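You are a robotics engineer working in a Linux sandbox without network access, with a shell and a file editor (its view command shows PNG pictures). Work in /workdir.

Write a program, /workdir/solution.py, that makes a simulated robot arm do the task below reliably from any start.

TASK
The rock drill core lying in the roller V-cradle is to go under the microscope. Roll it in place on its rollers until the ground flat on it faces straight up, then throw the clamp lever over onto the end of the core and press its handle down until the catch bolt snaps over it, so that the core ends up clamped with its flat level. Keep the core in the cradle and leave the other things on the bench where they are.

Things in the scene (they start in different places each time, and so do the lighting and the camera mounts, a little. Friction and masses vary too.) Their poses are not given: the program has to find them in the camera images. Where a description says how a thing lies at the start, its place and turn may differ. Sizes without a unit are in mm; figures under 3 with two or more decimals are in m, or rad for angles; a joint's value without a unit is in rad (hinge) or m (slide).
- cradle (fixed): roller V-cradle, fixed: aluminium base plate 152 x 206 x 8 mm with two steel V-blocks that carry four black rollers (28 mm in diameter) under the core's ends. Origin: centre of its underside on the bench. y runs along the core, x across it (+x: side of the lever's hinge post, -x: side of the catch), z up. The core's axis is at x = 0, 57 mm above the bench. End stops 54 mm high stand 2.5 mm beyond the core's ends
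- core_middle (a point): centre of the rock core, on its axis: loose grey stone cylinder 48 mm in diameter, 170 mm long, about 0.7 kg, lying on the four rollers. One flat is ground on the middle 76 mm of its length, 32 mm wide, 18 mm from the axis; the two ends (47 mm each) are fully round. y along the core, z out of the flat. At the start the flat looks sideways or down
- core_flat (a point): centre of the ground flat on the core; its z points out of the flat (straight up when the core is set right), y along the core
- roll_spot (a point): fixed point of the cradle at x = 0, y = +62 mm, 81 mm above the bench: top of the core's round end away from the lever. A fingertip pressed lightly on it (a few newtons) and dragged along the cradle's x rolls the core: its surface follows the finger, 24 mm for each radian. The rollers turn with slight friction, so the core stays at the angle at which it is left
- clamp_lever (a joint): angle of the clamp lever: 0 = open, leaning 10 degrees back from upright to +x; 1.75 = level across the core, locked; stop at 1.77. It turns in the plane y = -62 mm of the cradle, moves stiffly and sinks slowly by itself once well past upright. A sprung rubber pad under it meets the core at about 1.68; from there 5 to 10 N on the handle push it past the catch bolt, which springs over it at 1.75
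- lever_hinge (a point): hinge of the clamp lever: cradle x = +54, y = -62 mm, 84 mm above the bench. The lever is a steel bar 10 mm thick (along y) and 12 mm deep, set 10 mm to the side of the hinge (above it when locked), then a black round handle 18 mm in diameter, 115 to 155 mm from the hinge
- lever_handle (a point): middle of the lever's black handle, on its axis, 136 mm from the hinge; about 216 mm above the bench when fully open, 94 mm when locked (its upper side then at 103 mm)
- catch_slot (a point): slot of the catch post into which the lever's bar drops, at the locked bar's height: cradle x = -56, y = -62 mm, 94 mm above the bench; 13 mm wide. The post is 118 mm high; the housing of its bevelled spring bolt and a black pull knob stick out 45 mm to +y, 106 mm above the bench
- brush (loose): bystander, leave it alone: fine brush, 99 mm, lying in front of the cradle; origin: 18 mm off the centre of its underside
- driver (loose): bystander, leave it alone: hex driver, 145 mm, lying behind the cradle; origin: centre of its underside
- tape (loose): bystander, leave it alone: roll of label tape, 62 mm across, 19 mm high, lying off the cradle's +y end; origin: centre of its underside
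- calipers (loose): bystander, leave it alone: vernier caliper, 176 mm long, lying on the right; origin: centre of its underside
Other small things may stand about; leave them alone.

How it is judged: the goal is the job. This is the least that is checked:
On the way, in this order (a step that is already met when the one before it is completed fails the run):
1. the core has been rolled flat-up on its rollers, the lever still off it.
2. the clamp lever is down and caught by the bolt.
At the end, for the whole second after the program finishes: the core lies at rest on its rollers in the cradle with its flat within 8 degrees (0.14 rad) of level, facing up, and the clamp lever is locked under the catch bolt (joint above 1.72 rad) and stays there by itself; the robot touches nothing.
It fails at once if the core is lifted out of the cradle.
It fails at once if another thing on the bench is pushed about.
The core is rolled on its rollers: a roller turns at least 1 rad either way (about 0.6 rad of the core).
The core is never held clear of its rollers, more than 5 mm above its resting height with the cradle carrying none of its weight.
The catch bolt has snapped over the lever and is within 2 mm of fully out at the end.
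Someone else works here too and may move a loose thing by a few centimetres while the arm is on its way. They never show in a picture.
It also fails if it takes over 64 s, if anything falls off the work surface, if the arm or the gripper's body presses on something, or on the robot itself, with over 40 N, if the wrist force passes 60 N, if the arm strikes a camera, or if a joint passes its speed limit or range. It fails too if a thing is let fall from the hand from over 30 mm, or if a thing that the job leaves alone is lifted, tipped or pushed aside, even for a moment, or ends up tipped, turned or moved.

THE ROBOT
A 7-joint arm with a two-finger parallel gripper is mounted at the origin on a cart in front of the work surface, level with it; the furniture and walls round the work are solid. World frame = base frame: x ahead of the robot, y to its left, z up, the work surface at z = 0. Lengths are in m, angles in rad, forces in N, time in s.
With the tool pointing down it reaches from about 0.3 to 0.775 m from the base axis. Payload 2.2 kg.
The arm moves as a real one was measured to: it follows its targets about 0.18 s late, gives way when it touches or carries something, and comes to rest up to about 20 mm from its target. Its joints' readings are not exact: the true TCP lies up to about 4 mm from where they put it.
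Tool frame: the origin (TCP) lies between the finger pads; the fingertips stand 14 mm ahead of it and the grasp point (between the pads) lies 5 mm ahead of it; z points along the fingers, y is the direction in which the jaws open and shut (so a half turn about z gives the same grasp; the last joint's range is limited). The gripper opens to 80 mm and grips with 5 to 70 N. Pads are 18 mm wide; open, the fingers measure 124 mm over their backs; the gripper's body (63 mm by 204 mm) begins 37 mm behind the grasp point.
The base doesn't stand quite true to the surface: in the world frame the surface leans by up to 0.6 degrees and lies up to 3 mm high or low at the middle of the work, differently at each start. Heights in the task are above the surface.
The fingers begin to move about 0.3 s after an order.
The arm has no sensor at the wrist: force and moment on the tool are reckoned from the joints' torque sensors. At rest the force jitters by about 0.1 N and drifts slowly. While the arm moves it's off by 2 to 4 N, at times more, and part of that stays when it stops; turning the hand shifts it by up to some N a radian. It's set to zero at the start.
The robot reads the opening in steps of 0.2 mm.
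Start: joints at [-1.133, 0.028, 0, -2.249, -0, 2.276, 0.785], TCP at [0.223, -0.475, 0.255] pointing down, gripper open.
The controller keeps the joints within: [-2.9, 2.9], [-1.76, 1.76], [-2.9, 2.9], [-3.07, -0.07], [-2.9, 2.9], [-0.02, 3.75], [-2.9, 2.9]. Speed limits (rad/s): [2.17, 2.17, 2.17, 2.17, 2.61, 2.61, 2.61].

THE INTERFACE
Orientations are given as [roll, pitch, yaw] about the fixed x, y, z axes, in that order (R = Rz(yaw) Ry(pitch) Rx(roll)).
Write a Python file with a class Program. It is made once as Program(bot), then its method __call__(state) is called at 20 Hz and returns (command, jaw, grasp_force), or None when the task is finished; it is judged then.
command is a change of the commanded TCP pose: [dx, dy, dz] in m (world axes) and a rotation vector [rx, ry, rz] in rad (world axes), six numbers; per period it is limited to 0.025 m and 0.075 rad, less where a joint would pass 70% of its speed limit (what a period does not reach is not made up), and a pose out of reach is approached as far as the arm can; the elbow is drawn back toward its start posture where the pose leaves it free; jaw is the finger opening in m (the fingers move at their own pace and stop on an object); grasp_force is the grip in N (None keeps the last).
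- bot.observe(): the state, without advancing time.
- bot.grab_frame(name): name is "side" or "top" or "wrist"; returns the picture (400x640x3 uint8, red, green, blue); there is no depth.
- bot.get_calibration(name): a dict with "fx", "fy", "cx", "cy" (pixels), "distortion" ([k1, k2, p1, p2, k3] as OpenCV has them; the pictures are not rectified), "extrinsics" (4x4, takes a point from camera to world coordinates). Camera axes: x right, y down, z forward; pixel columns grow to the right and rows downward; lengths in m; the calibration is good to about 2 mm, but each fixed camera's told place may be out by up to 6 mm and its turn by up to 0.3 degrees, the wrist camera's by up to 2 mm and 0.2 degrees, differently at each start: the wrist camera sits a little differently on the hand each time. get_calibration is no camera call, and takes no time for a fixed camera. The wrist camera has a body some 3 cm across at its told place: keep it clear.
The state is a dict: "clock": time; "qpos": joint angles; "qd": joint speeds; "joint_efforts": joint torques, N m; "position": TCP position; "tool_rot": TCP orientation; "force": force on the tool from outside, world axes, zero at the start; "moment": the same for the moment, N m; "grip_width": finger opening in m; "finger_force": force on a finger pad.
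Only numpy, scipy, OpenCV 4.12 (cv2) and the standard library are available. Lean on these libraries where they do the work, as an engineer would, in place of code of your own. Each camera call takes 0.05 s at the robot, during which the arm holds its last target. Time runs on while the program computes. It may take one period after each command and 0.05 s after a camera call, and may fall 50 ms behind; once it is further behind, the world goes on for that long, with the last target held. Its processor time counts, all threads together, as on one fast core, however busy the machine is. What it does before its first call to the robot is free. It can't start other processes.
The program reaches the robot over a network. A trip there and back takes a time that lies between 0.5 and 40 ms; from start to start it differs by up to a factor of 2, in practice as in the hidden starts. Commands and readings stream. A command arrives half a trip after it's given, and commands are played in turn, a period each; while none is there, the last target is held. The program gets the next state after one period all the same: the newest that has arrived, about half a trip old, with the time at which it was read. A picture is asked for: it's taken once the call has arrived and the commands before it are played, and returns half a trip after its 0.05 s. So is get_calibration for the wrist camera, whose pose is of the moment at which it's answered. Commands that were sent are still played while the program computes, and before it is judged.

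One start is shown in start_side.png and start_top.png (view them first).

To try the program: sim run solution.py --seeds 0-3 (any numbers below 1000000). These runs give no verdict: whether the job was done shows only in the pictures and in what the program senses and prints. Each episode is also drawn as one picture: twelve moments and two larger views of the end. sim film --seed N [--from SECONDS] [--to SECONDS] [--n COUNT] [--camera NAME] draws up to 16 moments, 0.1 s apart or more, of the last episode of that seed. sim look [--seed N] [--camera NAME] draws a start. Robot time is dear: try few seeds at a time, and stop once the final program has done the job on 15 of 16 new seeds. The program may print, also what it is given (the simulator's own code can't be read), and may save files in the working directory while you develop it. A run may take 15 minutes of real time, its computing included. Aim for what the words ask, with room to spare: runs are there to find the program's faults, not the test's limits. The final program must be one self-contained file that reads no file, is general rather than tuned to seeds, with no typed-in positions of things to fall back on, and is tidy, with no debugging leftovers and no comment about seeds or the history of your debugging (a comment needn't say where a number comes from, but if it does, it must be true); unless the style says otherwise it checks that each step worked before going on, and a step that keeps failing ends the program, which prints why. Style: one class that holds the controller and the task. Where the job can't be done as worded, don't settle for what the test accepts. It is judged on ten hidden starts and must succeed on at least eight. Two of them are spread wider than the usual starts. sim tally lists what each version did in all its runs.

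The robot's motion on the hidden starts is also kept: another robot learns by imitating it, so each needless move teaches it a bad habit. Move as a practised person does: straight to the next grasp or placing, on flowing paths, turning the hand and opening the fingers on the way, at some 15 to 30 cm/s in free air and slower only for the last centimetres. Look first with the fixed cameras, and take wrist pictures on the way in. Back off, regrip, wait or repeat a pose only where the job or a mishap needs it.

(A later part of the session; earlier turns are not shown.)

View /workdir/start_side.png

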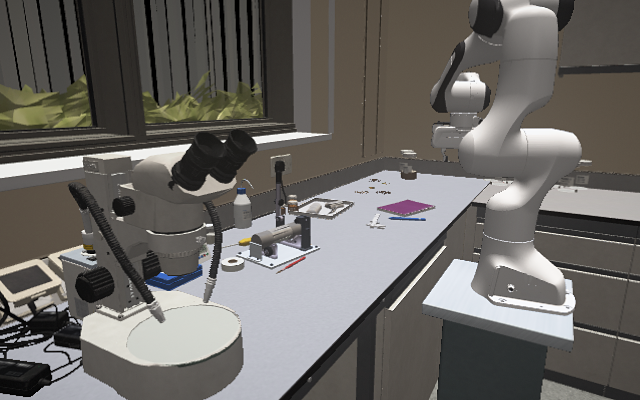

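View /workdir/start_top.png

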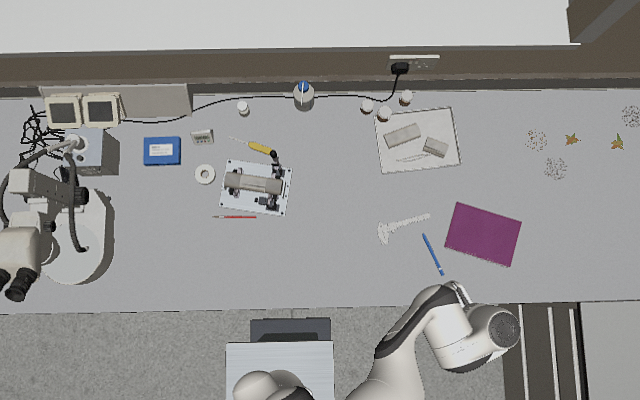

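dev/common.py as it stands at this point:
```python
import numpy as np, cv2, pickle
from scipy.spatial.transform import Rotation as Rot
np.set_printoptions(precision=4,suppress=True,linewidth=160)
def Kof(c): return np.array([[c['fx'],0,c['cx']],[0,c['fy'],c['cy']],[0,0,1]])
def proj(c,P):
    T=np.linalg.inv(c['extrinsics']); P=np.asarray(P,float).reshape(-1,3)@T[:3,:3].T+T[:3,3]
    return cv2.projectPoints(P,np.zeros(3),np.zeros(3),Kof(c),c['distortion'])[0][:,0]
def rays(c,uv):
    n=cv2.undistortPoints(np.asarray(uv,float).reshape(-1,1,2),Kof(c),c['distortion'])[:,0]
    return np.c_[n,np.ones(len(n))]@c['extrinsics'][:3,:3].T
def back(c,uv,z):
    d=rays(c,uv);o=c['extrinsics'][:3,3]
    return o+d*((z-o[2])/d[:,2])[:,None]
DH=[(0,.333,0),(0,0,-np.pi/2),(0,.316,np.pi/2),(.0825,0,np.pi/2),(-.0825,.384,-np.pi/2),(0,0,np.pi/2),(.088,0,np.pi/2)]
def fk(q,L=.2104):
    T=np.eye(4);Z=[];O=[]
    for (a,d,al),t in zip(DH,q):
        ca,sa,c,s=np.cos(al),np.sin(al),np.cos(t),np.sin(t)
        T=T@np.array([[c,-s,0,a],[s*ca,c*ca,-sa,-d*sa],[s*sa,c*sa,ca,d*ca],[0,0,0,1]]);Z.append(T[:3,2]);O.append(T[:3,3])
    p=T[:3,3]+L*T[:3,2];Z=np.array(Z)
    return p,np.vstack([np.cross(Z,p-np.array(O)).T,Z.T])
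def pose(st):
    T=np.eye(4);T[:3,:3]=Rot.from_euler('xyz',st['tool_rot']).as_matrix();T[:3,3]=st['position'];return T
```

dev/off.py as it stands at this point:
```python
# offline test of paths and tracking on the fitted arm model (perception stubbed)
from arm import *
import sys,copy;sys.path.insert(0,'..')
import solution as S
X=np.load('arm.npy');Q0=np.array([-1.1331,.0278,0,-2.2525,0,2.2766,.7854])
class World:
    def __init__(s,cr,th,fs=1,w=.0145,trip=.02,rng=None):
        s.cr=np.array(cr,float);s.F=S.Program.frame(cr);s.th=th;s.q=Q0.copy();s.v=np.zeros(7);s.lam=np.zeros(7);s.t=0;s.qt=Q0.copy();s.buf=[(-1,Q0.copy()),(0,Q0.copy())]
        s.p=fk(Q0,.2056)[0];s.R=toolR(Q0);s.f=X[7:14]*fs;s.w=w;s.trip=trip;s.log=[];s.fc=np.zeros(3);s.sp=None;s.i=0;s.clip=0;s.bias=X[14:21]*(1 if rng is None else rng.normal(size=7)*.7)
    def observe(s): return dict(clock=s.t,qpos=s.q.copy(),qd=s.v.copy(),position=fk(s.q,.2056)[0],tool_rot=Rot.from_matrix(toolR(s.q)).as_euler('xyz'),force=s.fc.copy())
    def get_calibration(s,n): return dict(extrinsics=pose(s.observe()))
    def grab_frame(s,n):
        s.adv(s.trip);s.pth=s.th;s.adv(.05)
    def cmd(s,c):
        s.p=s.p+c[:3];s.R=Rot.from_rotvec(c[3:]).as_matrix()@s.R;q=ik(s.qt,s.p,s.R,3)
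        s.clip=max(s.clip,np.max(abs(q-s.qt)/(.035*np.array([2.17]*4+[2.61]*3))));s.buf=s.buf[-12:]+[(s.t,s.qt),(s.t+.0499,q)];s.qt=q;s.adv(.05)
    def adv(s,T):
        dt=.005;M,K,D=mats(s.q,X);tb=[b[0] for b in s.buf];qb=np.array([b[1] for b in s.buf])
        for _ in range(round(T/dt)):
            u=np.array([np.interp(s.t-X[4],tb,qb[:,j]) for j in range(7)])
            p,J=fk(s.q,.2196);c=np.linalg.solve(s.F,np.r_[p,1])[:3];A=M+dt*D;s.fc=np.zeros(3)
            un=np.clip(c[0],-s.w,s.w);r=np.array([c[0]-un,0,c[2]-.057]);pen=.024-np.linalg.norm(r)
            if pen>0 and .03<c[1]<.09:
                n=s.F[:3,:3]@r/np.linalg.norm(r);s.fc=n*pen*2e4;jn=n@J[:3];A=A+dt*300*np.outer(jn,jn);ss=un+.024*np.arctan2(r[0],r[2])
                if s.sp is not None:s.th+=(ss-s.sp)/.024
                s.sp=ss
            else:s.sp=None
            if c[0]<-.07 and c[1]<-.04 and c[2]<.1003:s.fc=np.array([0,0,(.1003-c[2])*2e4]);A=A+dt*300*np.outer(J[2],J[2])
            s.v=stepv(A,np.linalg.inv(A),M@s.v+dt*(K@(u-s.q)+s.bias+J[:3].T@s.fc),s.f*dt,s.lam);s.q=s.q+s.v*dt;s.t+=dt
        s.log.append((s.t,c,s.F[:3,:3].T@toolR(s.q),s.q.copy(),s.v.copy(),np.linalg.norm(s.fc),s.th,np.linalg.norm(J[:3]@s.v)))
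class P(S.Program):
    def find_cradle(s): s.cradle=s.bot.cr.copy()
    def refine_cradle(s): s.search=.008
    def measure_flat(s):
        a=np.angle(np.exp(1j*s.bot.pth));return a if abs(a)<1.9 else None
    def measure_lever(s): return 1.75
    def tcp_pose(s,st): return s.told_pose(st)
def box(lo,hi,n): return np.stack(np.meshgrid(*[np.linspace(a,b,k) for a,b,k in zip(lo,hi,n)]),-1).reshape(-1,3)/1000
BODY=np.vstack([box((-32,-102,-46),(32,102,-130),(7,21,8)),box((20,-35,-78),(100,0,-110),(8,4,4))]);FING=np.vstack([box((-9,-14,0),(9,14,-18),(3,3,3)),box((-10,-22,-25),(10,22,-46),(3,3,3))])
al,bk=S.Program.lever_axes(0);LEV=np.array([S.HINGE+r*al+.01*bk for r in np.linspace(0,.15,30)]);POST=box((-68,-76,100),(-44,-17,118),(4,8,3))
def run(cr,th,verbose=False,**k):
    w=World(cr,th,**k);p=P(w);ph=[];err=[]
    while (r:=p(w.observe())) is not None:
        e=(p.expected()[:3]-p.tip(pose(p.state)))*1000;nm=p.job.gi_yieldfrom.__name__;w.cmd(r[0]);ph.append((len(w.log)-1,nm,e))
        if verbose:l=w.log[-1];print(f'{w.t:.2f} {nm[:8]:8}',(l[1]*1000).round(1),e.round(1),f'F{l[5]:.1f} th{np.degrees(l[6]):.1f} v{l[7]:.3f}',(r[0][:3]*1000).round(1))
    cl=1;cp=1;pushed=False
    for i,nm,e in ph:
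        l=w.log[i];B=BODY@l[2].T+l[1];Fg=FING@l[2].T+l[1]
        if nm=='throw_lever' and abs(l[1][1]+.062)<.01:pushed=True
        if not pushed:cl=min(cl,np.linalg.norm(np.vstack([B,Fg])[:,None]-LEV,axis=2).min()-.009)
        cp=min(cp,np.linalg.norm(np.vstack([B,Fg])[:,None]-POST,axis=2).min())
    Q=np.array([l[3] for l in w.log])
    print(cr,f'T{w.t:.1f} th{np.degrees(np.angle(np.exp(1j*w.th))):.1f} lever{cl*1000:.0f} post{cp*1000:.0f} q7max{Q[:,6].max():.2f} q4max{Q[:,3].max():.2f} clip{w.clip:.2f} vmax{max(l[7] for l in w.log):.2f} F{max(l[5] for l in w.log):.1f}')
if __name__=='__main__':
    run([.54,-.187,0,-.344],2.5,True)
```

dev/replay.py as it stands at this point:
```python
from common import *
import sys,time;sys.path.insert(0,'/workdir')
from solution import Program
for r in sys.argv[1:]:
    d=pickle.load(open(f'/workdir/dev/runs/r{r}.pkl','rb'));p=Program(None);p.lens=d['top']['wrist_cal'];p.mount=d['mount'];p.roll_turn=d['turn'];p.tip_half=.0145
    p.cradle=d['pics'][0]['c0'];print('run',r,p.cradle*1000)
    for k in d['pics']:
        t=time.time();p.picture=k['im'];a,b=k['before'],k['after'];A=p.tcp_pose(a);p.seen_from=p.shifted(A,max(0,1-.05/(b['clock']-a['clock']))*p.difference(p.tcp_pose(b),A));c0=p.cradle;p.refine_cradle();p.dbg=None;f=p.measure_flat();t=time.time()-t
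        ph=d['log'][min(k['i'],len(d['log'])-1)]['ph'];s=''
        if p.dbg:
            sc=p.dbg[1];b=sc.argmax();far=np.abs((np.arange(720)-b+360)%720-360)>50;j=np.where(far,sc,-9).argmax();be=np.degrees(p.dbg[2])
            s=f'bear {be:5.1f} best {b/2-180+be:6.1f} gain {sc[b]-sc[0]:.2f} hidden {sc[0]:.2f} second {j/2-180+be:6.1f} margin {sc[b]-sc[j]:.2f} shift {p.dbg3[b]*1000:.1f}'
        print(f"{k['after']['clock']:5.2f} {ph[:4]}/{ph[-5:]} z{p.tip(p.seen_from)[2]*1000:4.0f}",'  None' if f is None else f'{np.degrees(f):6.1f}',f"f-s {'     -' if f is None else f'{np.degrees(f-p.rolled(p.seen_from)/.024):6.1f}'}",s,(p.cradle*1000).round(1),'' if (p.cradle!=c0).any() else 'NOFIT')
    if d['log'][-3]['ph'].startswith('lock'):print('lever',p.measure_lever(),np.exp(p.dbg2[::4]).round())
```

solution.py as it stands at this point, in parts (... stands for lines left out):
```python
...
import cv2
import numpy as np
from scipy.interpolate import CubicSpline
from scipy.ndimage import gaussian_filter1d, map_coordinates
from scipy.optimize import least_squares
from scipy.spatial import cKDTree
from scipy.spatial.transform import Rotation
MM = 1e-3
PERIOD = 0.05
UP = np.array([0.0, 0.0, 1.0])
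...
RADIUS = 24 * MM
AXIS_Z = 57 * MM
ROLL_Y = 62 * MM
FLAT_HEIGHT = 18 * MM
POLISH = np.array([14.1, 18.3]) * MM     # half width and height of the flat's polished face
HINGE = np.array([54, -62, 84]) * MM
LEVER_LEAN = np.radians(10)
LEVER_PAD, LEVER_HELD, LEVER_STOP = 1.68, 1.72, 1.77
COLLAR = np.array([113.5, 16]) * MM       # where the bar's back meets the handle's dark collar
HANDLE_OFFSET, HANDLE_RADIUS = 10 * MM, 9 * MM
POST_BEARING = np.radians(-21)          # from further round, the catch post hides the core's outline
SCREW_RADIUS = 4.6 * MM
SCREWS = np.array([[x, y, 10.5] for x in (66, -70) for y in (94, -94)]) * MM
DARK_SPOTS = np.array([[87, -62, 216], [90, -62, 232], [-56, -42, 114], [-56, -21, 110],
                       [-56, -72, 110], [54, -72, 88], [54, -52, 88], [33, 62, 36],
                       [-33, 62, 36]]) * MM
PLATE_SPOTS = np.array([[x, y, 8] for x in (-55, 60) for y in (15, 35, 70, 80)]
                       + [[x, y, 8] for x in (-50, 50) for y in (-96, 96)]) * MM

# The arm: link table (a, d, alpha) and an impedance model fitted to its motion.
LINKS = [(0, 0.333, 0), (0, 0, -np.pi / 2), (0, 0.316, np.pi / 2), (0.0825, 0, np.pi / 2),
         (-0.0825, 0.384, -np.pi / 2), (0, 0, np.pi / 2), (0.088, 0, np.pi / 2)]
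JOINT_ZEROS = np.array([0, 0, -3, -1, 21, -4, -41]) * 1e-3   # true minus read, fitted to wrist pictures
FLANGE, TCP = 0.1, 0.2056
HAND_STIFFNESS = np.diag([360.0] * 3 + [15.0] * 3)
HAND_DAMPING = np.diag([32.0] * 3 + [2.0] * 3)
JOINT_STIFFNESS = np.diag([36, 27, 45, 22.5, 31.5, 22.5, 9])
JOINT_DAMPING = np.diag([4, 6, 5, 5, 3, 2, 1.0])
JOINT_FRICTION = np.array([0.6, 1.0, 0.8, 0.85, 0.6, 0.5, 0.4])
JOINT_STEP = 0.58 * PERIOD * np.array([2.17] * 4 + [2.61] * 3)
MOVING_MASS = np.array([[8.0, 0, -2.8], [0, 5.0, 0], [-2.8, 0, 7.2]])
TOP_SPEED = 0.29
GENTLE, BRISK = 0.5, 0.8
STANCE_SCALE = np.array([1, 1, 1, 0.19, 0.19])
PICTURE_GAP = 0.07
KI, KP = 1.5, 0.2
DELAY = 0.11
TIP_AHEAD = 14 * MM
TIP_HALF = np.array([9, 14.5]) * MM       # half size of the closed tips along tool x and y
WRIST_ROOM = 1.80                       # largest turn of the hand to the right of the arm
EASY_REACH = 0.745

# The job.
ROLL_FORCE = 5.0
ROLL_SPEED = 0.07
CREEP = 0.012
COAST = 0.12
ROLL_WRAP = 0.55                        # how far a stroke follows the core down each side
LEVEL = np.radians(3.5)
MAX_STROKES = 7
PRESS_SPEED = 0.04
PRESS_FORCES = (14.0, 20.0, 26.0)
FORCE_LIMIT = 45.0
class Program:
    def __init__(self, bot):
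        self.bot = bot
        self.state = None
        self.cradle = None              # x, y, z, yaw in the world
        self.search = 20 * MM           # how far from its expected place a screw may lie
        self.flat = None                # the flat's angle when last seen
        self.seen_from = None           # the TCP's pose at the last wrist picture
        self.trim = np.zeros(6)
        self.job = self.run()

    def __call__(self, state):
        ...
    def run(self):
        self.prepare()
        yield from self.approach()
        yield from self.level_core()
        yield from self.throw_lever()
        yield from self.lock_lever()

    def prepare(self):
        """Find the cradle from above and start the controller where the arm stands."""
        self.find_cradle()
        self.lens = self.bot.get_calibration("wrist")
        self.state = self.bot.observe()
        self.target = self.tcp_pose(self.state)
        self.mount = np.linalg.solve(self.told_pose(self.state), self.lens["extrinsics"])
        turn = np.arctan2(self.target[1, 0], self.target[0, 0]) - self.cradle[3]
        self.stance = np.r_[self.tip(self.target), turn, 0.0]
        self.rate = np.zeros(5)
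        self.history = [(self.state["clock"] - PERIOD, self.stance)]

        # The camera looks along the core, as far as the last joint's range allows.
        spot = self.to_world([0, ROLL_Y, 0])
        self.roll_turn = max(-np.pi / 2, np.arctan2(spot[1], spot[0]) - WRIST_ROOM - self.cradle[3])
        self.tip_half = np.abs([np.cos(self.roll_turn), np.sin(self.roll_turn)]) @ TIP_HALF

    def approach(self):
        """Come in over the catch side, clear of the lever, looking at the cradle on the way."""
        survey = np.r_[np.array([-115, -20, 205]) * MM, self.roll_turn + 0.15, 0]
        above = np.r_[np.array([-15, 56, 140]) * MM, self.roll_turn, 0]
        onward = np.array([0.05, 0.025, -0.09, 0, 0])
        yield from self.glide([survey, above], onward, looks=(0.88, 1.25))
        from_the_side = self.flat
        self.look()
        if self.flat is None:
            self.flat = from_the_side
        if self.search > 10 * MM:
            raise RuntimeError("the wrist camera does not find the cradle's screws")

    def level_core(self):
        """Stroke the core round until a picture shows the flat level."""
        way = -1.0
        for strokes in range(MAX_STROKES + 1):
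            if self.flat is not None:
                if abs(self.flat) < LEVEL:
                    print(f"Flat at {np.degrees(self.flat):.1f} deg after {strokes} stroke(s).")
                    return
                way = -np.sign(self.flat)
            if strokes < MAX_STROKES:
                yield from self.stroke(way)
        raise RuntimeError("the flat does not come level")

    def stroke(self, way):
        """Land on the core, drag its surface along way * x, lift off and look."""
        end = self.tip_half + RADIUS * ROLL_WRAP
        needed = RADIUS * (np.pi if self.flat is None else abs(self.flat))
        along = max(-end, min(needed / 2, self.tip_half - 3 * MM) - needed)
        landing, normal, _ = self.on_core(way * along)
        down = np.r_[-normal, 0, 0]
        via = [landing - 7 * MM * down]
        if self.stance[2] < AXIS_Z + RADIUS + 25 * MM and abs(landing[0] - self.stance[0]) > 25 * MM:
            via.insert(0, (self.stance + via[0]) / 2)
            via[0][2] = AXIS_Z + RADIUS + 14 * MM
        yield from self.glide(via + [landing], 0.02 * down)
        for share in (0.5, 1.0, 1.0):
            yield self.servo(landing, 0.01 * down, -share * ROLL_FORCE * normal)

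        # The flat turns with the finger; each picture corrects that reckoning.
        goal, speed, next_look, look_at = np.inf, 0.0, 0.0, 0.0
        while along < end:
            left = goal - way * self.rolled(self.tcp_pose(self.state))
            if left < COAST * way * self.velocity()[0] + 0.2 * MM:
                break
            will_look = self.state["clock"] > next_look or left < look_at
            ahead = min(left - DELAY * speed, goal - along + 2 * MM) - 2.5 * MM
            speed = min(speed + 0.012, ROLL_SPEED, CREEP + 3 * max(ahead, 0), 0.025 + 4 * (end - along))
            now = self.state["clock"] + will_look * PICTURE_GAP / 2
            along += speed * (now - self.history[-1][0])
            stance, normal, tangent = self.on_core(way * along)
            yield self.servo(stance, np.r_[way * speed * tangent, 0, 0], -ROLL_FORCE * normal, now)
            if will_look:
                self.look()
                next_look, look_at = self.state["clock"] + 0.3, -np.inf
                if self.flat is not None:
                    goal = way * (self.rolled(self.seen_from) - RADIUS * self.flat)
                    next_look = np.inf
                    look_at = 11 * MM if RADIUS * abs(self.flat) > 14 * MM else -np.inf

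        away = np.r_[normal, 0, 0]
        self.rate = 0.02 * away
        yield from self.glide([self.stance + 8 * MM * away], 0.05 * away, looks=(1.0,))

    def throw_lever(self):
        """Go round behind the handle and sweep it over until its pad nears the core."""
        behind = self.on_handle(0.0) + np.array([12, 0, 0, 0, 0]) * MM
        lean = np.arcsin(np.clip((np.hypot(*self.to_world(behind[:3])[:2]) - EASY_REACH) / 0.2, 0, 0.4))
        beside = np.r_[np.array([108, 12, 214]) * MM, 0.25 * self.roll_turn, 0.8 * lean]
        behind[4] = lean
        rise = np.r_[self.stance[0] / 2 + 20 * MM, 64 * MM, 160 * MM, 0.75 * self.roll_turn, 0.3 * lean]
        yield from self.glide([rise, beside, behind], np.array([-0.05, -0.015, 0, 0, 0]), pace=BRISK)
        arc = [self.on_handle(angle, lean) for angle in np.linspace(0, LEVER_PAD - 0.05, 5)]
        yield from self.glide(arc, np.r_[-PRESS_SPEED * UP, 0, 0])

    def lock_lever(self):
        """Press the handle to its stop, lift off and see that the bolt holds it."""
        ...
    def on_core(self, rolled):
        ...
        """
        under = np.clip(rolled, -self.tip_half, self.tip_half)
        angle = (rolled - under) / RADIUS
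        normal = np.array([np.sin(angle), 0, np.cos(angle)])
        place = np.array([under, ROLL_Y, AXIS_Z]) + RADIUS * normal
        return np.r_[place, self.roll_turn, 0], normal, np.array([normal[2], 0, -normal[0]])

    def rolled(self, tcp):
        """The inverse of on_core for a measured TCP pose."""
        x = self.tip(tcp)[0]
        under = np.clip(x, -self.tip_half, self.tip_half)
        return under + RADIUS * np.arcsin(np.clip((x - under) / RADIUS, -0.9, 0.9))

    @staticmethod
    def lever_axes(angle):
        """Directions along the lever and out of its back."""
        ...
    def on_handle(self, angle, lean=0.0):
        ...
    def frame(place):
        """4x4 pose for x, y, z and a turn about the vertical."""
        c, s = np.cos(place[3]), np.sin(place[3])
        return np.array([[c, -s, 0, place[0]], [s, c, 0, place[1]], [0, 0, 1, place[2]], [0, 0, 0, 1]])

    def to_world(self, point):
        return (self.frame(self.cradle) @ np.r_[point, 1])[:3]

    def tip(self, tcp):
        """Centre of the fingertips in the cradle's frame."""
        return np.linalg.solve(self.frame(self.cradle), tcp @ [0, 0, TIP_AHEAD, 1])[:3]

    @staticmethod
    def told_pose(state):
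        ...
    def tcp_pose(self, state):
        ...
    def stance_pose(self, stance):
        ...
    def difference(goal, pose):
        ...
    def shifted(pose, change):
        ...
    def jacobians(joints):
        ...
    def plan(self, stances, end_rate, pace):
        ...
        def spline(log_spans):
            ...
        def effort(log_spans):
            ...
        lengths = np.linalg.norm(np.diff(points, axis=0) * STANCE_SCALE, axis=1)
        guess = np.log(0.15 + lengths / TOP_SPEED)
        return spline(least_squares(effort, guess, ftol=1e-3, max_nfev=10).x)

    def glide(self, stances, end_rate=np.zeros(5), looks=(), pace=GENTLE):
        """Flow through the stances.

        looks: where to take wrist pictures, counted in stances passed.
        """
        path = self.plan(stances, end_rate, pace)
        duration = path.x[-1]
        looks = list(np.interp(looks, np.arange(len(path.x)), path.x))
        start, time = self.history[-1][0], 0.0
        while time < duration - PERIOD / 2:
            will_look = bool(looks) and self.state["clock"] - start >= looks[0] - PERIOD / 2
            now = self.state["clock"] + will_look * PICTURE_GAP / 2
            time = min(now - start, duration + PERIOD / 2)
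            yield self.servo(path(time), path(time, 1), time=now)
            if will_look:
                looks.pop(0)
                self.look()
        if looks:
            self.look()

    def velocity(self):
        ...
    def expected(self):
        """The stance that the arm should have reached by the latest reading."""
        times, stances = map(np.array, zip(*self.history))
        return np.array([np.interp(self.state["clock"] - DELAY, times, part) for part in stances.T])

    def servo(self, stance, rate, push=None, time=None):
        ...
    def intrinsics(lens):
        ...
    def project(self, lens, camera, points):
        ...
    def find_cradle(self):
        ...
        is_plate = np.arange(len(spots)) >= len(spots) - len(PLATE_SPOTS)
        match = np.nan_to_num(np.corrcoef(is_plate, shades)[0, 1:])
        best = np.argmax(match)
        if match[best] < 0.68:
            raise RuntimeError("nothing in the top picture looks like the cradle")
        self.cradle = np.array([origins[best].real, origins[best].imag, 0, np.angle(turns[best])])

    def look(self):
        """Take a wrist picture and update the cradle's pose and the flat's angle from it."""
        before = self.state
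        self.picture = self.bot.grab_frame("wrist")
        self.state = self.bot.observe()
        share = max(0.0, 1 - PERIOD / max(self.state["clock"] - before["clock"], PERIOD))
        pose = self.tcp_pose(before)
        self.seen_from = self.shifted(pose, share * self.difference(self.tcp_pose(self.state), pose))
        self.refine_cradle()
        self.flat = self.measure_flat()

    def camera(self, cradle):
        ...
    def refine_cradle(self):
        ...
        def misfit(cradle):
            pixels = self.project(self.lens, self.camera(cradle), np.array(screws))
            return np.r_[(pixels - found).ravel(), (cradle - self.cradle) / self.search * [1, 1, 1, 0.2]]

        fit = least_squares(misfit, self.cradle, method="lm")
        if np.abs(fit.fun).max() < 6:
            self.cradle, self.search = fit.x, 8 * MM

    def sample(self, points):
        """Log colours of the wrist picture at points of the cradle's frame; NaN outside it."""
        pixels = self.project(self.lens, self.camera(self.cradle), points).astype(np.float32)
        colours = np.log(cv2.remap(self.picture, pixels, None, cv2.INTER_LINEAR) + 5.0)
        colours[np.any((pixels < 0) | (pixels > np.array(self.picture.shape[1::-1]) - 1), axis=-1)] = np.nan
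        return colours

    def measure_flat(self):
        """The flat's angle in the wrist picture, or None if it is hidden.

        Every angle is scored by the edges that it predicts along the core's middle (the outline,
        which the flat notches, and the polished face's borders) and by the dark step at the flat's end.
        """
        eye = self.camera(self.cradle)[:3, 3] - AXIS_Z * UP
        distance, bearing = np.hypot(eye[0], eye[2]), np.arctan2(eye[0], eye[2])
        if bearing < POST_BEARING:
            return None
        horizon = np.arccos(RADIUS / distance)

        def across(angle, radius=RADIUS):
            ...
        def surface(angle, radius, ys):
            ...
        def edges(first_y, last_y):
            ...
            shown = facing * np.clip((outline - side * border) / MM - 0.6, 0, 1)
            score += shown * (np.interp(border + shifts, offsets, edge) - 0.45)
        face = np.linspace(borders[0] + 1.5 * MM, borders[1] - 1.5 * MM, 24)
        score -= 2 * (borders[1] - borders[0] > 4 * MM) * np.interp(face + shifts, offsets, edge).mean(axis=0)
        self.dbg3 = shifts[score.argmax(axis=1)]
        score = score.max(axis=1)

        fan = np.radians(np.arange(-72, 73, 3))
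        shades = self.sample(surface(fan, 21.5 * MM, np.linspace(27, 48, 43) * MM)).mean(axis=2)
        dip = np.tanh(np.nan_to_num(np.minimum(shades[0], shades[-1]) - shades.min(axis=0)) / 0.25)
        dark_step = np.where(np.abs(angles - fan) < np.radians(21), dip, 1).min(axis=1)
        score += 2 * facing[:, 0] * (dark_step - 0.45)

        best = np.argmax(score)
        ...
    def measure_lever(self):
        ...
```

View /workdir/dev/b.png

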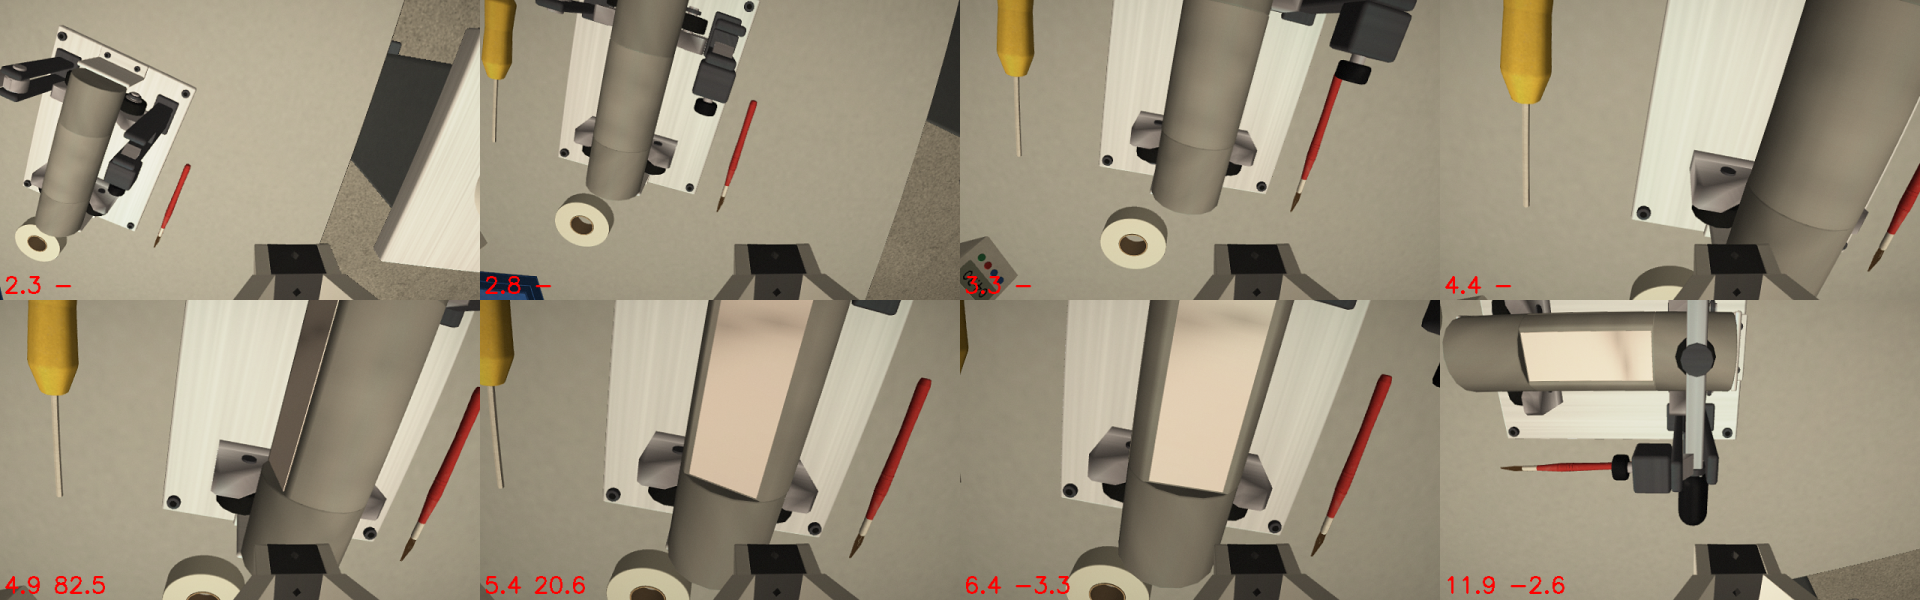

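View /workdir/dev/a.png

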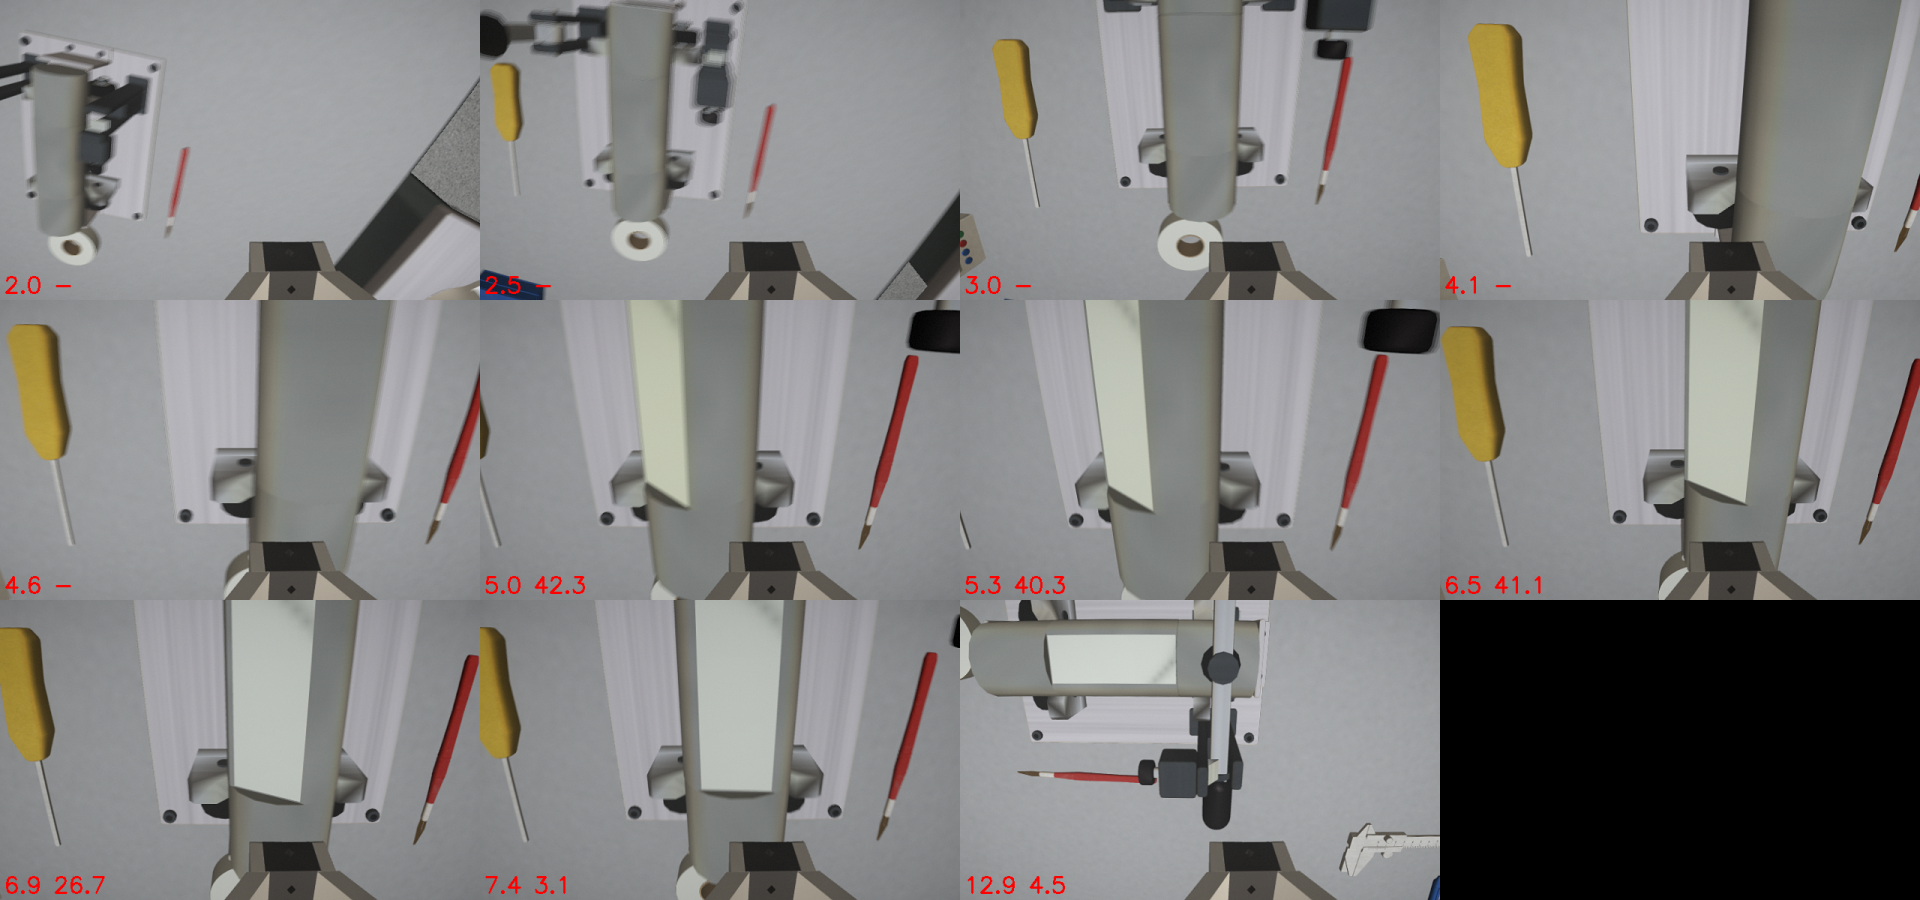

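```bash
cd /workdir/dev; python ba.py 3 4 | grep -v '^1'; python - <<'E'
from common import *
d=pickle.load(open('runs/r3.pkl','rb'))
for l in d['log'][30:135:6]:print(round(l['st']['clock'],2),l['st']['qpos'],l['stance'][3].round(2))
ims=[]
for r in (1,3,4):
    d=pickle.load(open(f'runs/r{r}.pkl','rb'));ims.append(cv2.resize(d['pics'][-1]['im'][160:320,260:420],None,fx=4,fy=4,interpolation=2))
cv2.imwrite('a.png',np.hstack(ims)[:,:,::-1])
E
```

View /workdir/dev/a.png

```text
run 3 18 ncc [0.86 0.95]
0 rms 0.28 cr [  0.7  -3.4  -2.2  -6.    0.3 -11.1] he [-2.7 -1.1 -0.2 -1.4 -0.1 -3.1] dt -1.3 q [ -0.3   6.8  -4.3   3.3  10.  -10.4 -21.3]
2 rms 0.14 cr [ 1.8  0.4 -0.6 -3.4 -2.   0.4] he [-1.8 -0.9  0.3  0.6 -1.6 -0.7] dt -0.4 q [ -0.8   2.1   0.3   1.3  20.5  -6.4 -39.5]
run 4 25 ncc [0.88 0.96]
0 rms 0.49 cr [-0.6  3.9 -0.6  5.1  3.8  1.1] he [-0.4 -0.8 -0.6 -5.2  2.1 -4.1] dt -15.6 q [  0.1   3.8   4.    1.7  15.9  -8.1 -28.7]
2 rms 0.43 cr [ 2.6 11.5  2.   5.6 -2.4 16.7] he [ 0.  -0.2  0.4 -0.8  1.5  0.1] dt -15.2 q [  3.2  -1.5  10.3   1.7  26.5  -5.3 -46.7]
1.56 [-0.8235 -0.5443  0.262  -2.8033  0.1442  2.271   1.3667] -1.01
1.86 [-0.6813 -0.5898  0.3948 -2.8342  0.2471  2.2646  1.6122] -1.07
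2.16 [-0.583  -0.508   0.5303 -2.7751  0.2894  2.3086  1.8814] -1.15
2.51 [-0.5376 -0.2659  0.6575 -2.6166  0.2105  2.3775  2.236 ] -1.23
2.87 [-0.4793  0.0321  0.6614 -2.4152 -0.0323  2.4285  2.5852] -1.32
3.17 [-0.374   0.2389  0.5548 -2.2625 -0.1785  2.4429  2.7473] -1.36
3.52 [-0.2523  0.3605  0.431  -2.1722 -0.2419  2.4791  2.7975] -1.36
3.82 [-0.1747  0.4695  0.3389 -2.0701 -0.2629  2.4946  2.7983] -1.36
4.12 [-0.1232  0.5176  0.2816 -2.045  -0.265   2.5206  2.7983] -1.36
4.47 [-0.0973  0.5144  0.2555 -2.0582 -0.2543  2.5489  2.7944] -1.36
4.78 [-0.0812  0.4707  0.2471 -2.1135 -0.2223  2.5622  2.7874] -1.36
5.12 [-0.0429  0.4201  0.2229 -2.1991 -0.2037  2.6091  2.7874] -1.36
5.48 [-0.0132  0.4021  0.2014 -2.2323 -0.1863  2.6248  2.7872] -1.36
5.78 [ 0.0038  0.3994  0.1853 -2.2382 -0.172   2.6324  2.7715] -1.36
6.08 [ 0.0243  0.3966  0.1666 -2.2453 -0.159   2.6414  2.7622] -1.36
6.43 [ 0.0426  0.3687  0.1558 -2.2714 -0.1183  2.6325  2.7326] -1.36
6.73 [ 0.0476  0.2995  0.1558 -2.2761 -0.0985  2.5818  2.6429] -1.23
7.03 [ 0.0389  0.2679  0.1558 -2.1805 -0.0897  2.4523  2.3995] -0.97
```

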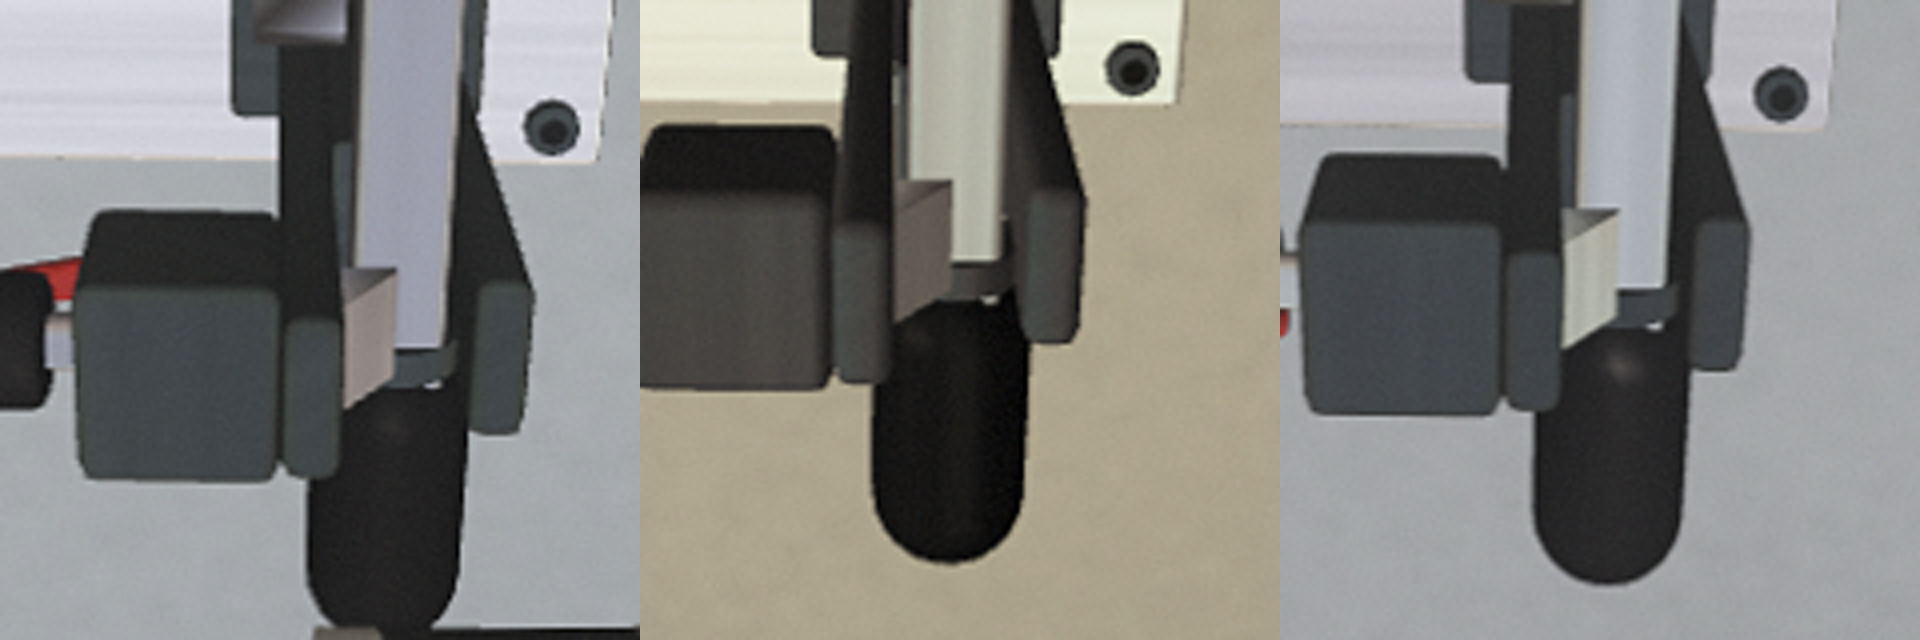

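```bash
cd /workdir; python - <<'E'
s=open('solution.py').read()
def rep(a,b):
    global s
    assert a in s,a
    s=s.replace(a,b)
rep("TIP_AHEAD = 14 * MM","TIP_AHEAD = 13 * MM")
rep("[0, 0, -3, -1, 21, -4, -41]","[0, 0, 0, 0, 21, -5, -41]")
rep("WRIST_ROOM = 1.80","WRIST_ROOM = 1.78")
rep("EASY_REACH = 0.745","NEAR_REACH, EASY_REACH = 0.38, 0.745")
rep("np.arange(-72, 73, 3)","np.arange(-60, 61, 3)")
rep('''        self.seen_from = None  ''','''        self.trip = 0.0                 # time of a network round trip
        self.sighted = None             # the cradle's pose by the last wrist picture alone
        self.seen_from = None  ''')
a=s.index('        yield from self.glide([survey, above]');b=s.index('    def level_core')
s=s[:a]+'''        stances = [survey, above]
        halfway = (self.stance + survey) / 2
        radial = self.to_world(halfway[:3]) * [1, 1, 0]
        if np.linalg.norm(radial) < NEAR_REACH:
            halfway[:3] += (NEAR_REACH / np.linalg.norm(radial) - 1) * radial @ self.frame(self.cradle)[:3, :3]
            stances.insert(0, halfway)
        yield from self.glide(stances, onward, looks=(1.0, 0.55))
        from_the_side = self.flat
        self.look()
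        if not self.located:
            yield from self.glide([above + np.r_[0.2 * onward[:3], 0, 0]])
            for _ in range(4):
                yield self.servo(self.stance, np.zeros(5))
            self.look()
        if not self.located:
            raise RuntimeError("the wrist camera does not find the cradle's screws")
        if self.flat is None:
            self.flat = from_the_side

'''+s[b:]
rep("        self.search = 20 * MM           # how far from its expected place a screw may lie\n","        self.located = False            # whether the wrist camera has confirmed that pose\n")
a=s.index('        # The flat turns with the finger');b=s.index('    def throw_lever')
s=s[:a]+'''        # The flat turns with the finger; each picture corrects that reckoning.
        trim = self.trim
        goal, speed, next_look, look_at = np.inf, 0.0, 0.0, 0.0
        while True:
            done = way * self.rolled(self.tip(self.tcp_pose(self.state)))
            pace = way * self.velocity()[0]
            coast = (COAST + self.trip) * max(pace, 0)
            left = goal - done
            if left < coast + 0.3 * MM or along > end:
                break
            will_look = self.state["clock"] > next_look or left < look_at
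            ahead = min(left - DELAY * speed, goal - along + 2 * MM) - 2.5 * MM
            slowest = CREEP + max(CREEP - 2 * pace, 0)      # a stuck arm needs urging
            speed = min(speed + 0.014, ROLL_SPEED, slowest + 3 * max(ahead, 0), 0.025 + 4 * (end - along))
            now = self.state["clock"] + will_look * (PERIOD + self.trip) / 2
            along += speed * (now - self.history[-1][0])
            stance, normal, tangent = self.on_core(way * along)
            yield self.servo(stance, np.r_[way * speed * tangent, 0, 0], -ROLL_FORCE * normal, now)
            if will_look:
                self.look(adopt=next_look == 0)
                next_look, look_at = self.state["clock"] + 0.3, -np.inf
                if self.flat is not None:
                    goal = way * (self.rolled(self.tip(self.seen_from, self.sighted)) - RADIUS * self.flat)
                    next_look = np.inf
                    look_at = 11 * MM if RADIUS * abs(self.flat) > 14 * MM else -np.inf

        # Lift from where the finger comes to rest, so that it does not drag the core on.
        self.stance, normal, _ = self.on_core(way * (done + coast))
        away = np.r_[normal, 0, 0]
        self.rate, self.trim = 0.02 * away, trim
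        yield from self.glide([self.stance + 8 * MM * away], 0.05 * away, looks=(0.0,))

'''+s[b:]
rep('''    def rolled(self, tcp):
        """The inverse of on_core for a measured TCP pose."""
        x = self.tip(tcp)[0]
''','''    def rolled(self, tip):
        """The inverse of on_core for a measured place of the fingertips."""
        x = tip[0]
''')
rep("def tip(self, tcp):","def tip(self, tcp, cradle):")
rep("return np.linalg.solve(self.frame(self.cradle), tcp @","return np.linalg.solve(self.frame(cradle), tcp @")
rep("self.tip(self.target)","self.tip(self.target, self.cradle)")
rep("self.tip(self.tcp_pose(self.state))","self.tip(self.tcp_pose(self.state), self.cradle)")
rep("will_look * PICTURE_GAP / 2","will_look * (PERIOD + self.trip) / 2")
rep("PICTURE_GAP = 0.07\n","")
rep("looks = list(np.interp(looks, np.arange(len(path.x)), path.x))","looks = [duration - early for early in looks]")
rep("where to take wrist pictures, counted in stances passed.","how long before the end to take wrist pictures.")
rep('''self.state["clock"] - DELAY, times''','''self.state["clock"] - DELAY - self.trip, times''')
rep("DELAY = 0.11","DELAY = 0.105")
a=s.index('    def look(self)');b=s.index('    def sample')
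s=s[:a]+'''    def look(self, adopt=True):
        """Take a wrist picture and read the cradle's pose and the flat's angle from it."""
        before = self.state
        self.picture = self.bot.grab_frame("wrist")
        self.state = self.bot.observe()
        self.trip = np.clip(self.state["clock"] - before["clock"] - PERIOD, 0, 0.04)
        pose = self.tcp_pose(before)
        moved = self.difference(self.tcp_pose(self.state), pose)
        self.seen_from = self.shifted(pose, moved * self.trip / (self.trip + PERIOD))
        self.sighted = self.fit_cradle()
        if self.sighted is None:
            self.sighted = self.cradle
        elif adopt:
            self.cradle, self.located = self.sighted, True
        self.flat = self.measure_flat()

    def camera(self, cradle):
        """The wrist camera's pose at the last picture, in the frame of this cradle pose."""
        return np.linalg.solve(self.frame(cradle), self.seen_from @ self.mount)

    def fit_cradle(self):
        """The cradle's pose by the corner screws in the wrist picture, or None if they fail to show."""
        grey = cv2.cvtColor(self.picture, cv2.COLOR_RGB2GRAY)
        camera = self.camera(self.cradle)
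        search = (10 if self.located else 22) * MM
        screws, found = [], []
        for screw, pixel in zip(SCREWS, self.project(self.lens, camera, SCREWS)):
            scale = self.lens["fx"] / ((screw - camera[:3, 3]) @ camera[:3, 2])
            if not (0 < pixel[0] < grey.shape[1] and 0 < pixel[1] < grey.shape[0] and scale > 0):
                continue
            half, room = round(1.5 * SCREW_RADIUS * scale), round(search * scale)
            disc = np.hypot(*np.mgrid[-half:half + 1, -half:half + 1]) - SCREW_RADIUS * scale
            window = cv2.getRectSubPix(grey, (2 * (half + room) + 1,) * 2, tuple(pixel), patchType=cv2.CV_32F)
            match = cv2.matchTemplate(window, np.clip(disc, -1, 1).astype(np.float32), cv2.TM_CCOEFF_NORMED)
            if match.max() > 0.78:
                peak = cv2.moments(np.maximum(match - 0.9 * match.max(), 0))
                screws.append(screw)
                found.append(pixel - room + np.array([peak["m10"], peak["m01"]]) / peak["m00"])
        if len(screws) < 2:
            return None

        def misfit(cradle):
            return (self.project(self.lens, self.camera(cradle), np.array(screws)) - found).ravel()

        fit = least_squares(misfit, self.cradle, method="lm")
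        plausible = abs(fit.x[2]) < 12 * MM and abs(fit.x[3] - self.cradle[3]) < 0.07
        return fit.x if plausible and np.abs(fit.fun).max() < 5 else None

'''+s[b:]
rep("self.camera(self.cradle), points)","self.camera(self.sighted), points)")
rep("eye = self.camera(self.cradle)","eye = self.camera(self.sighted)")
rep("COAST = 0.12","COAST = 0.1")
open('solution.py','w').write(s)

w=open('dev/wrap.txt').read()
w=w.replace("def look(s):","def look(s, adopt=True):").replace("se = s.search","se = adopt").replace("_P.look(s)","_P.look(s, adopt)").replace("cradle=s.cradle.copy(), flat","cradle=s.sighted.copy(), flat").replace("tip=s.tip(s.tcp_pose(s.state))","tip=s.tip(s.tcp_pose(s.state), s.cradle)").replace("s.rolled(s.tcp_pose(s.state))","s.rolled(s.tip(s.tcp_pose(s.state), s.cradle))")
open('dev/wrap.txt','w').write(w)
o=open('dev/off.py').read()
o=o.replace("def refine_cradle(s): s.search=.008","def fit_cradle(s): return s.cradle").replace("p.tip(pose(p.state))","p.tip(pose(p.state),p.cradle)").replace("fk(s.q,.2196)","fk(s.q,.2186+s.dz)").replace("s.i=0;","s.i=0;s.dz=0 if rng is None else rng.uniform(-.002,.002);")
o=o.replace("s.t-X[4],tb","s.t-X[4]-s.trip+.005,tb").replace("s.f*dt,s.lam","s.f*dt*(1+.25*np.exp(-(s.v/.02)**2)),s.lam")
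open('dev/off.py','w').write(o)
E
cd dev; cat > replay.py <<'E'
from common import *
import sys,time;sys.path.insert(0,'/workdir')
from solution import Program
class B:
    def grab_frame(s,n):return s.k['im']
    def observe(s):return s.k['after']
def replay(r):
    d=pickle.load(open(f'/workdir/dev/runs/r{r}.pkl','rb'));bot=B();p=Program(bot);p.lens=d['top']['wrist_cal'];p.mount=d['mount'];p.tip_half=np.abs([np.cos(d['turn']),np.sin(d['turn'])])@[.009,.0145];p.cradle=d['pics'][0]['c0']
    for k in d['pics']:
        bot.k=k;p.state=k['before'];p.dbg=None;c0=p.cradle;p.look();yield d,p,k,p.sighted is c0
if __name__=='__main__':
  for r in sys.argv[1:]:
    print('run',r)
    for d,p,k,nofit in replay(r):
        f=p.flat;ph=d['log'][min(k['i'],len(d['log'])-1)]['ph'];s='';tip=p.tip(p.seen_from,p.sighted)
        if p.dbg:
            sc=p.dbg[1];b=sc.argmax();far=np.abs((np.arange(720)-b+360)%720-360)>40;j=np.where(far,sc,-9).argmax();be=np.degrees(p.dbg[2])
            s=f'bear {be:5.1f} best {b/2-180+be:6.1f} gain {sc[b]-sc[0]:.2f} second {j/2-180+be:6.1f} margin {sc[b]-sc[j]:.2f} shift {p.dbg3[b]*1000:4.1f}'
        print(f"{k['after']['clock']:5.2f} {ph[:4]}/{ph[-5:]} x{tip[0]*1000:4.0f} z{tip[2]*1000:4.0f}",'  None' if f is None else f'{np.degrees(f):6.1f}',f"f-s {'     -' if f is None else f'{np.degrees(f-p.rolled(tip)/.024):6.1f}'}",s,'NOFIT' if nofit else '',f'lever {p.measure_lever():.3f}' if tip[1]<0 and tip[2]<.17 else '')
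E
python replay.py 1 2 3 4; cat > mc2.py <<'E'
from off import *
import io,contextlib
from multiprocessing import Pool
def one(a):
    seed,kw=a
    for k,v in kw.items():setattr(S,k,v)
    rng=np.random.default_rng(seed);cr=[rng.uniform(.47,.63),rng.uniform(-.18,.1),0,rng.uniform(-.4,.4)];th=rng.uniform(.75,3.14)*rng.choice([-1,1])
    w=World(cr,th,fs=rng.uniform(.8,1.35),trip=rng.choice([.005,.01,.02,.04]),rng=rng);S.LEVEL=np.radians(12);p=P(w)
    with contextlib.redirect_stdout(io.StringIO()):
        while (r:=p(w.observe())) is not None and p.job.gi_yieldfrom.__name__!='throw_lever': w.cmd(r[0])
    e=np.degrees(np.angle(np.exp(1j*w.th)));way=np.sign(w.th-th)
    return e*way,w.t,w.trip,p.stance[0]*way
if __name__=='__main__':
  with Pool(4) as pool:
    for kw in eval(sys.argv[1]):
        r=np.array(pool.map(one,[(s,kw) for s in range(32)]));print(kw,'over mean %.2f sd %.2f T %.2f'%(r[:,0].mean(),r[:,0].std(),r[:,1].mean()),np.sort(r[:,0]).round(1)[[0,1,2,3,-4,-3,-2,-1]],np.corrcoef(r.T)[0].round(2))
E
export OMP_NUM_THREADS=1; time python mc2.py "[dict(CREEP=.012,COAST=.1),dict(CREEP=.016,COAST=.1)]"
```

```text
run 1
 1.96 appr/glide x-187 z 225   None f-s      -   
 2.42 appr/glide x -92 z 192  -65.0 f-s   33.8 bear -16.0 best  -65.0 gain 1.51 second -136.0 margin 1.51 shift  0.4  
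 2.97 leve/glide x -20 z 147  -65.3 f-s  -17.3 bear  -0.3 best  -65.3 gain 2.42 second  -99.3 margin 1.53 shift  0.8  
 3.83 leve/troke x -15 z  82  -63.8 f-s  -26.9 bear   1.2 best  -63.8 gain 2.33 second  -92.8 margin 1.54 shift  1.0  
 4.38 leve/troke x   2 z  83  -22.9 f-s  -27.6 bear  10.1 best  -22.9 gain 1.89 second  -46.4 margin 1.25 shift  1.0  
 4.98 thro/glide x  12 z  84   -0.3 f-s  -28.4 bear  14.2 best   -0.3 gain 2.08 second  -57.8 margin 1.50 shift  0.8  
 8.63 thro/glide x -53 z 185   -1.6 f-s   97.1 bear   7.9 best   -1.6 gain 2.04 second  -22.1 margin 1.52 shift  0.6  
10.94 / x -60 z 153   -0.4 f-s   98.3 bear   7.6 best   -0.4 gain 2.06 second  -22.4 margin 1.46 shift  0.6  lever 1.750
run 2
 1.66 appr/glide x-159 z 223   None f-s      -   
 2.07 appr/glide x -98 z 193 -121.9 f-s  -23.1 bear -17.4 best -121.9 gain 0.93 second  -98.4 margin 0.17 shift  0.2  
 2.62 leve/glide x -22 z 145  -82.1 f-s  -29.6 bear  -1.1 best  -82.1 gain 0.38 second  115.4 margin 0.38 shift  0.4  
 3.58 leve/troke x -24 z  78   None f-s      - bear  -2.8 best  109.7 gain 0.00 second -182.8 margin 0.00 shift  0.4  
 4.03 leve/troke x -13 z  82  -95.5 f-s  -65.3 bear   3.5 best  -95.5 gain 0.94 second  -58.0 margin 0.56 shift  0.4  
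 4.38 leve/glide x   8 z  83  -50.3 f-s  -68.7 bear  12.7 best  -50.3 gain 2.13 second  -82.8 margin 1.57 shift  0.0  
 5.23 leve/troke x -10 z  82  -50.1 f-s  -25.9 bear   3.9 best  -50.1 gain 2.34 second -100.6 margin 1.57 shift  0.4  
 5.74 leve/troke x   1 z  82  -24.6 f-s  -27.8 bear  10.4 best  -24.6 gain 1.85 second  -45.6 margin 1.19 shift  0.4  
 6.29 thro/glide x  12 z  84    0.0 f-s  -28.9 bear  14.5 best    0.0 gain 2.10 second  -57.5 margin 1.48 shift  0.4  
 9.94 thro/glide x -51 z 185    1.4 f-s  100.2 bear   8.4 best    1.4 gain 2.06 second   24.9 margin 1.65 shift  3.0 NOFIT 
run 3
 2.26 appr/glide x-148 z 224   None f-s      - bear -20.0 best  101.5 gain 0.00 second -138.0 margin 0.00 shift  0.0  
 2.77 appr/glide x -93 z 196   None f-s      - bear -11.8 best -131.3 gain 0.00 second -191.8 margin 0.00 shift  0.0  
 3.32 leve/glide x -21 z 144   None f-s      - bear   5.4 best  121.9 gain 0.00 second -174.6 margin 0.00 shift -0.2  
 4.42 leve/troke x  30 z  74   None f-s      - bear  30.2 best  136.2 gain 0.09 second  -86.8 margin 0.08 shift -0.8 NOFIT 
 4.88 leve/troke x  10 z  80   82.5 f-s   58.9 bear  21.0 best   82.5 gain 1.75 second  119.5 margin 0.85 shift -0.6  
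 5.38 leve/troke x -17 z  79   20.6 f-s   60.6 bear   8.6 best   20.6 gain 2.12 second   41.1 margin 1.48 shift -0.4  
 6.43 thro/glide x -30 z  78   -3.8 f-s   70.9 bear   2.7 best   -3.8 gain 2.13 second  -24.3 margin 1.64 shift -0.2  
11.94 / x -69 z 158   -2.1 f-s  100.4 bear   4.4 best   -2.1 gain 2.10 second  -22.6 margin 1.68 shift -0.2  lever 1.725
run 4
 2.02 appr/glide x-183 z 226   None f-s      -   
 2.48 appr/glide x -84 z 194  -94.6 f-s    4.2 bear -13.6 best  -94.6 gain 0.34 second -117.1 margin 0.12 shift -1.0  
 3.05 leve/glide x -17 z 144   None f-s      - bear   0.7 best -112.3 gain 0.05 second  116.7 margin 0.04 shift -0.4  
 4.11 leve/troke x  29 z  71   None f-s      - bear  23.9 best  -90.1 gain 0.02 second  134.9 margin 0.01 shift -0.2  
 4.58 leve/troke x  11 z  80   None f-s      - bear  14.0 best  111.0 gain 0.23 second  -88.0 margin 0.11 shift  0.2  
 5.03 leve/troke x -27 z  76   42.2 f-s  108.9 bear  -4.8 best   42.2 gain 1.09 second   62.7 margin 0.72 shift  0.0  
 5.35 leve/glide x -34 z  75   40.2 f-s  128.8 bear  -8.3 best   40.2 gain 1.82 second   91.2 margin 1.36 shift -0.2  
 6.51 leve/troke x   7 z  81   41.1 f-s   23.4 bear  12.6 best   41.1 gain 1.92 second   71.6 margin 1.51 shift -0.2  
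 6.92 leve/troke x  -0 z  80   27.2 f-s   27.6 bear   8.2 best   27.2 gain 1.96 second   47.7 margin 1.76 shift -0.4  
 7.42 thro/glide x -11 z  83    3.5 f-s   29.6 bear   3.0 best    3.5 gain 1.90 second  -18.0 margin 1.77 shift -0.4  
12.93 / x -65 z 157    4.4 f-s  103.2 bear   5.4 best    4.4 gain 1.94 second  -18.1 margin 1.57 shift  0.0  lever 1.743
{'CREEP': 0.012, 'COAST': 0.1} over mean 1.80 sd 2.82 T 5.78 [-4.  -3.6 -3.  -2.   5.1  5.1  5.2  5.7] [ 1.   -0.1  -0.42  0.43]
{'CREEP': 0.016, 'COAST': 0.1} over mean 1.03 sd 3.33 T 5.64 [-4.  -2.6 -2.3 -2.2  6.6  7.6  8.   9. ] [ 1.    0.08 -0.05  0.48]

real	0m8.495s
user	0m29.535s
sys	0m0.117s
```

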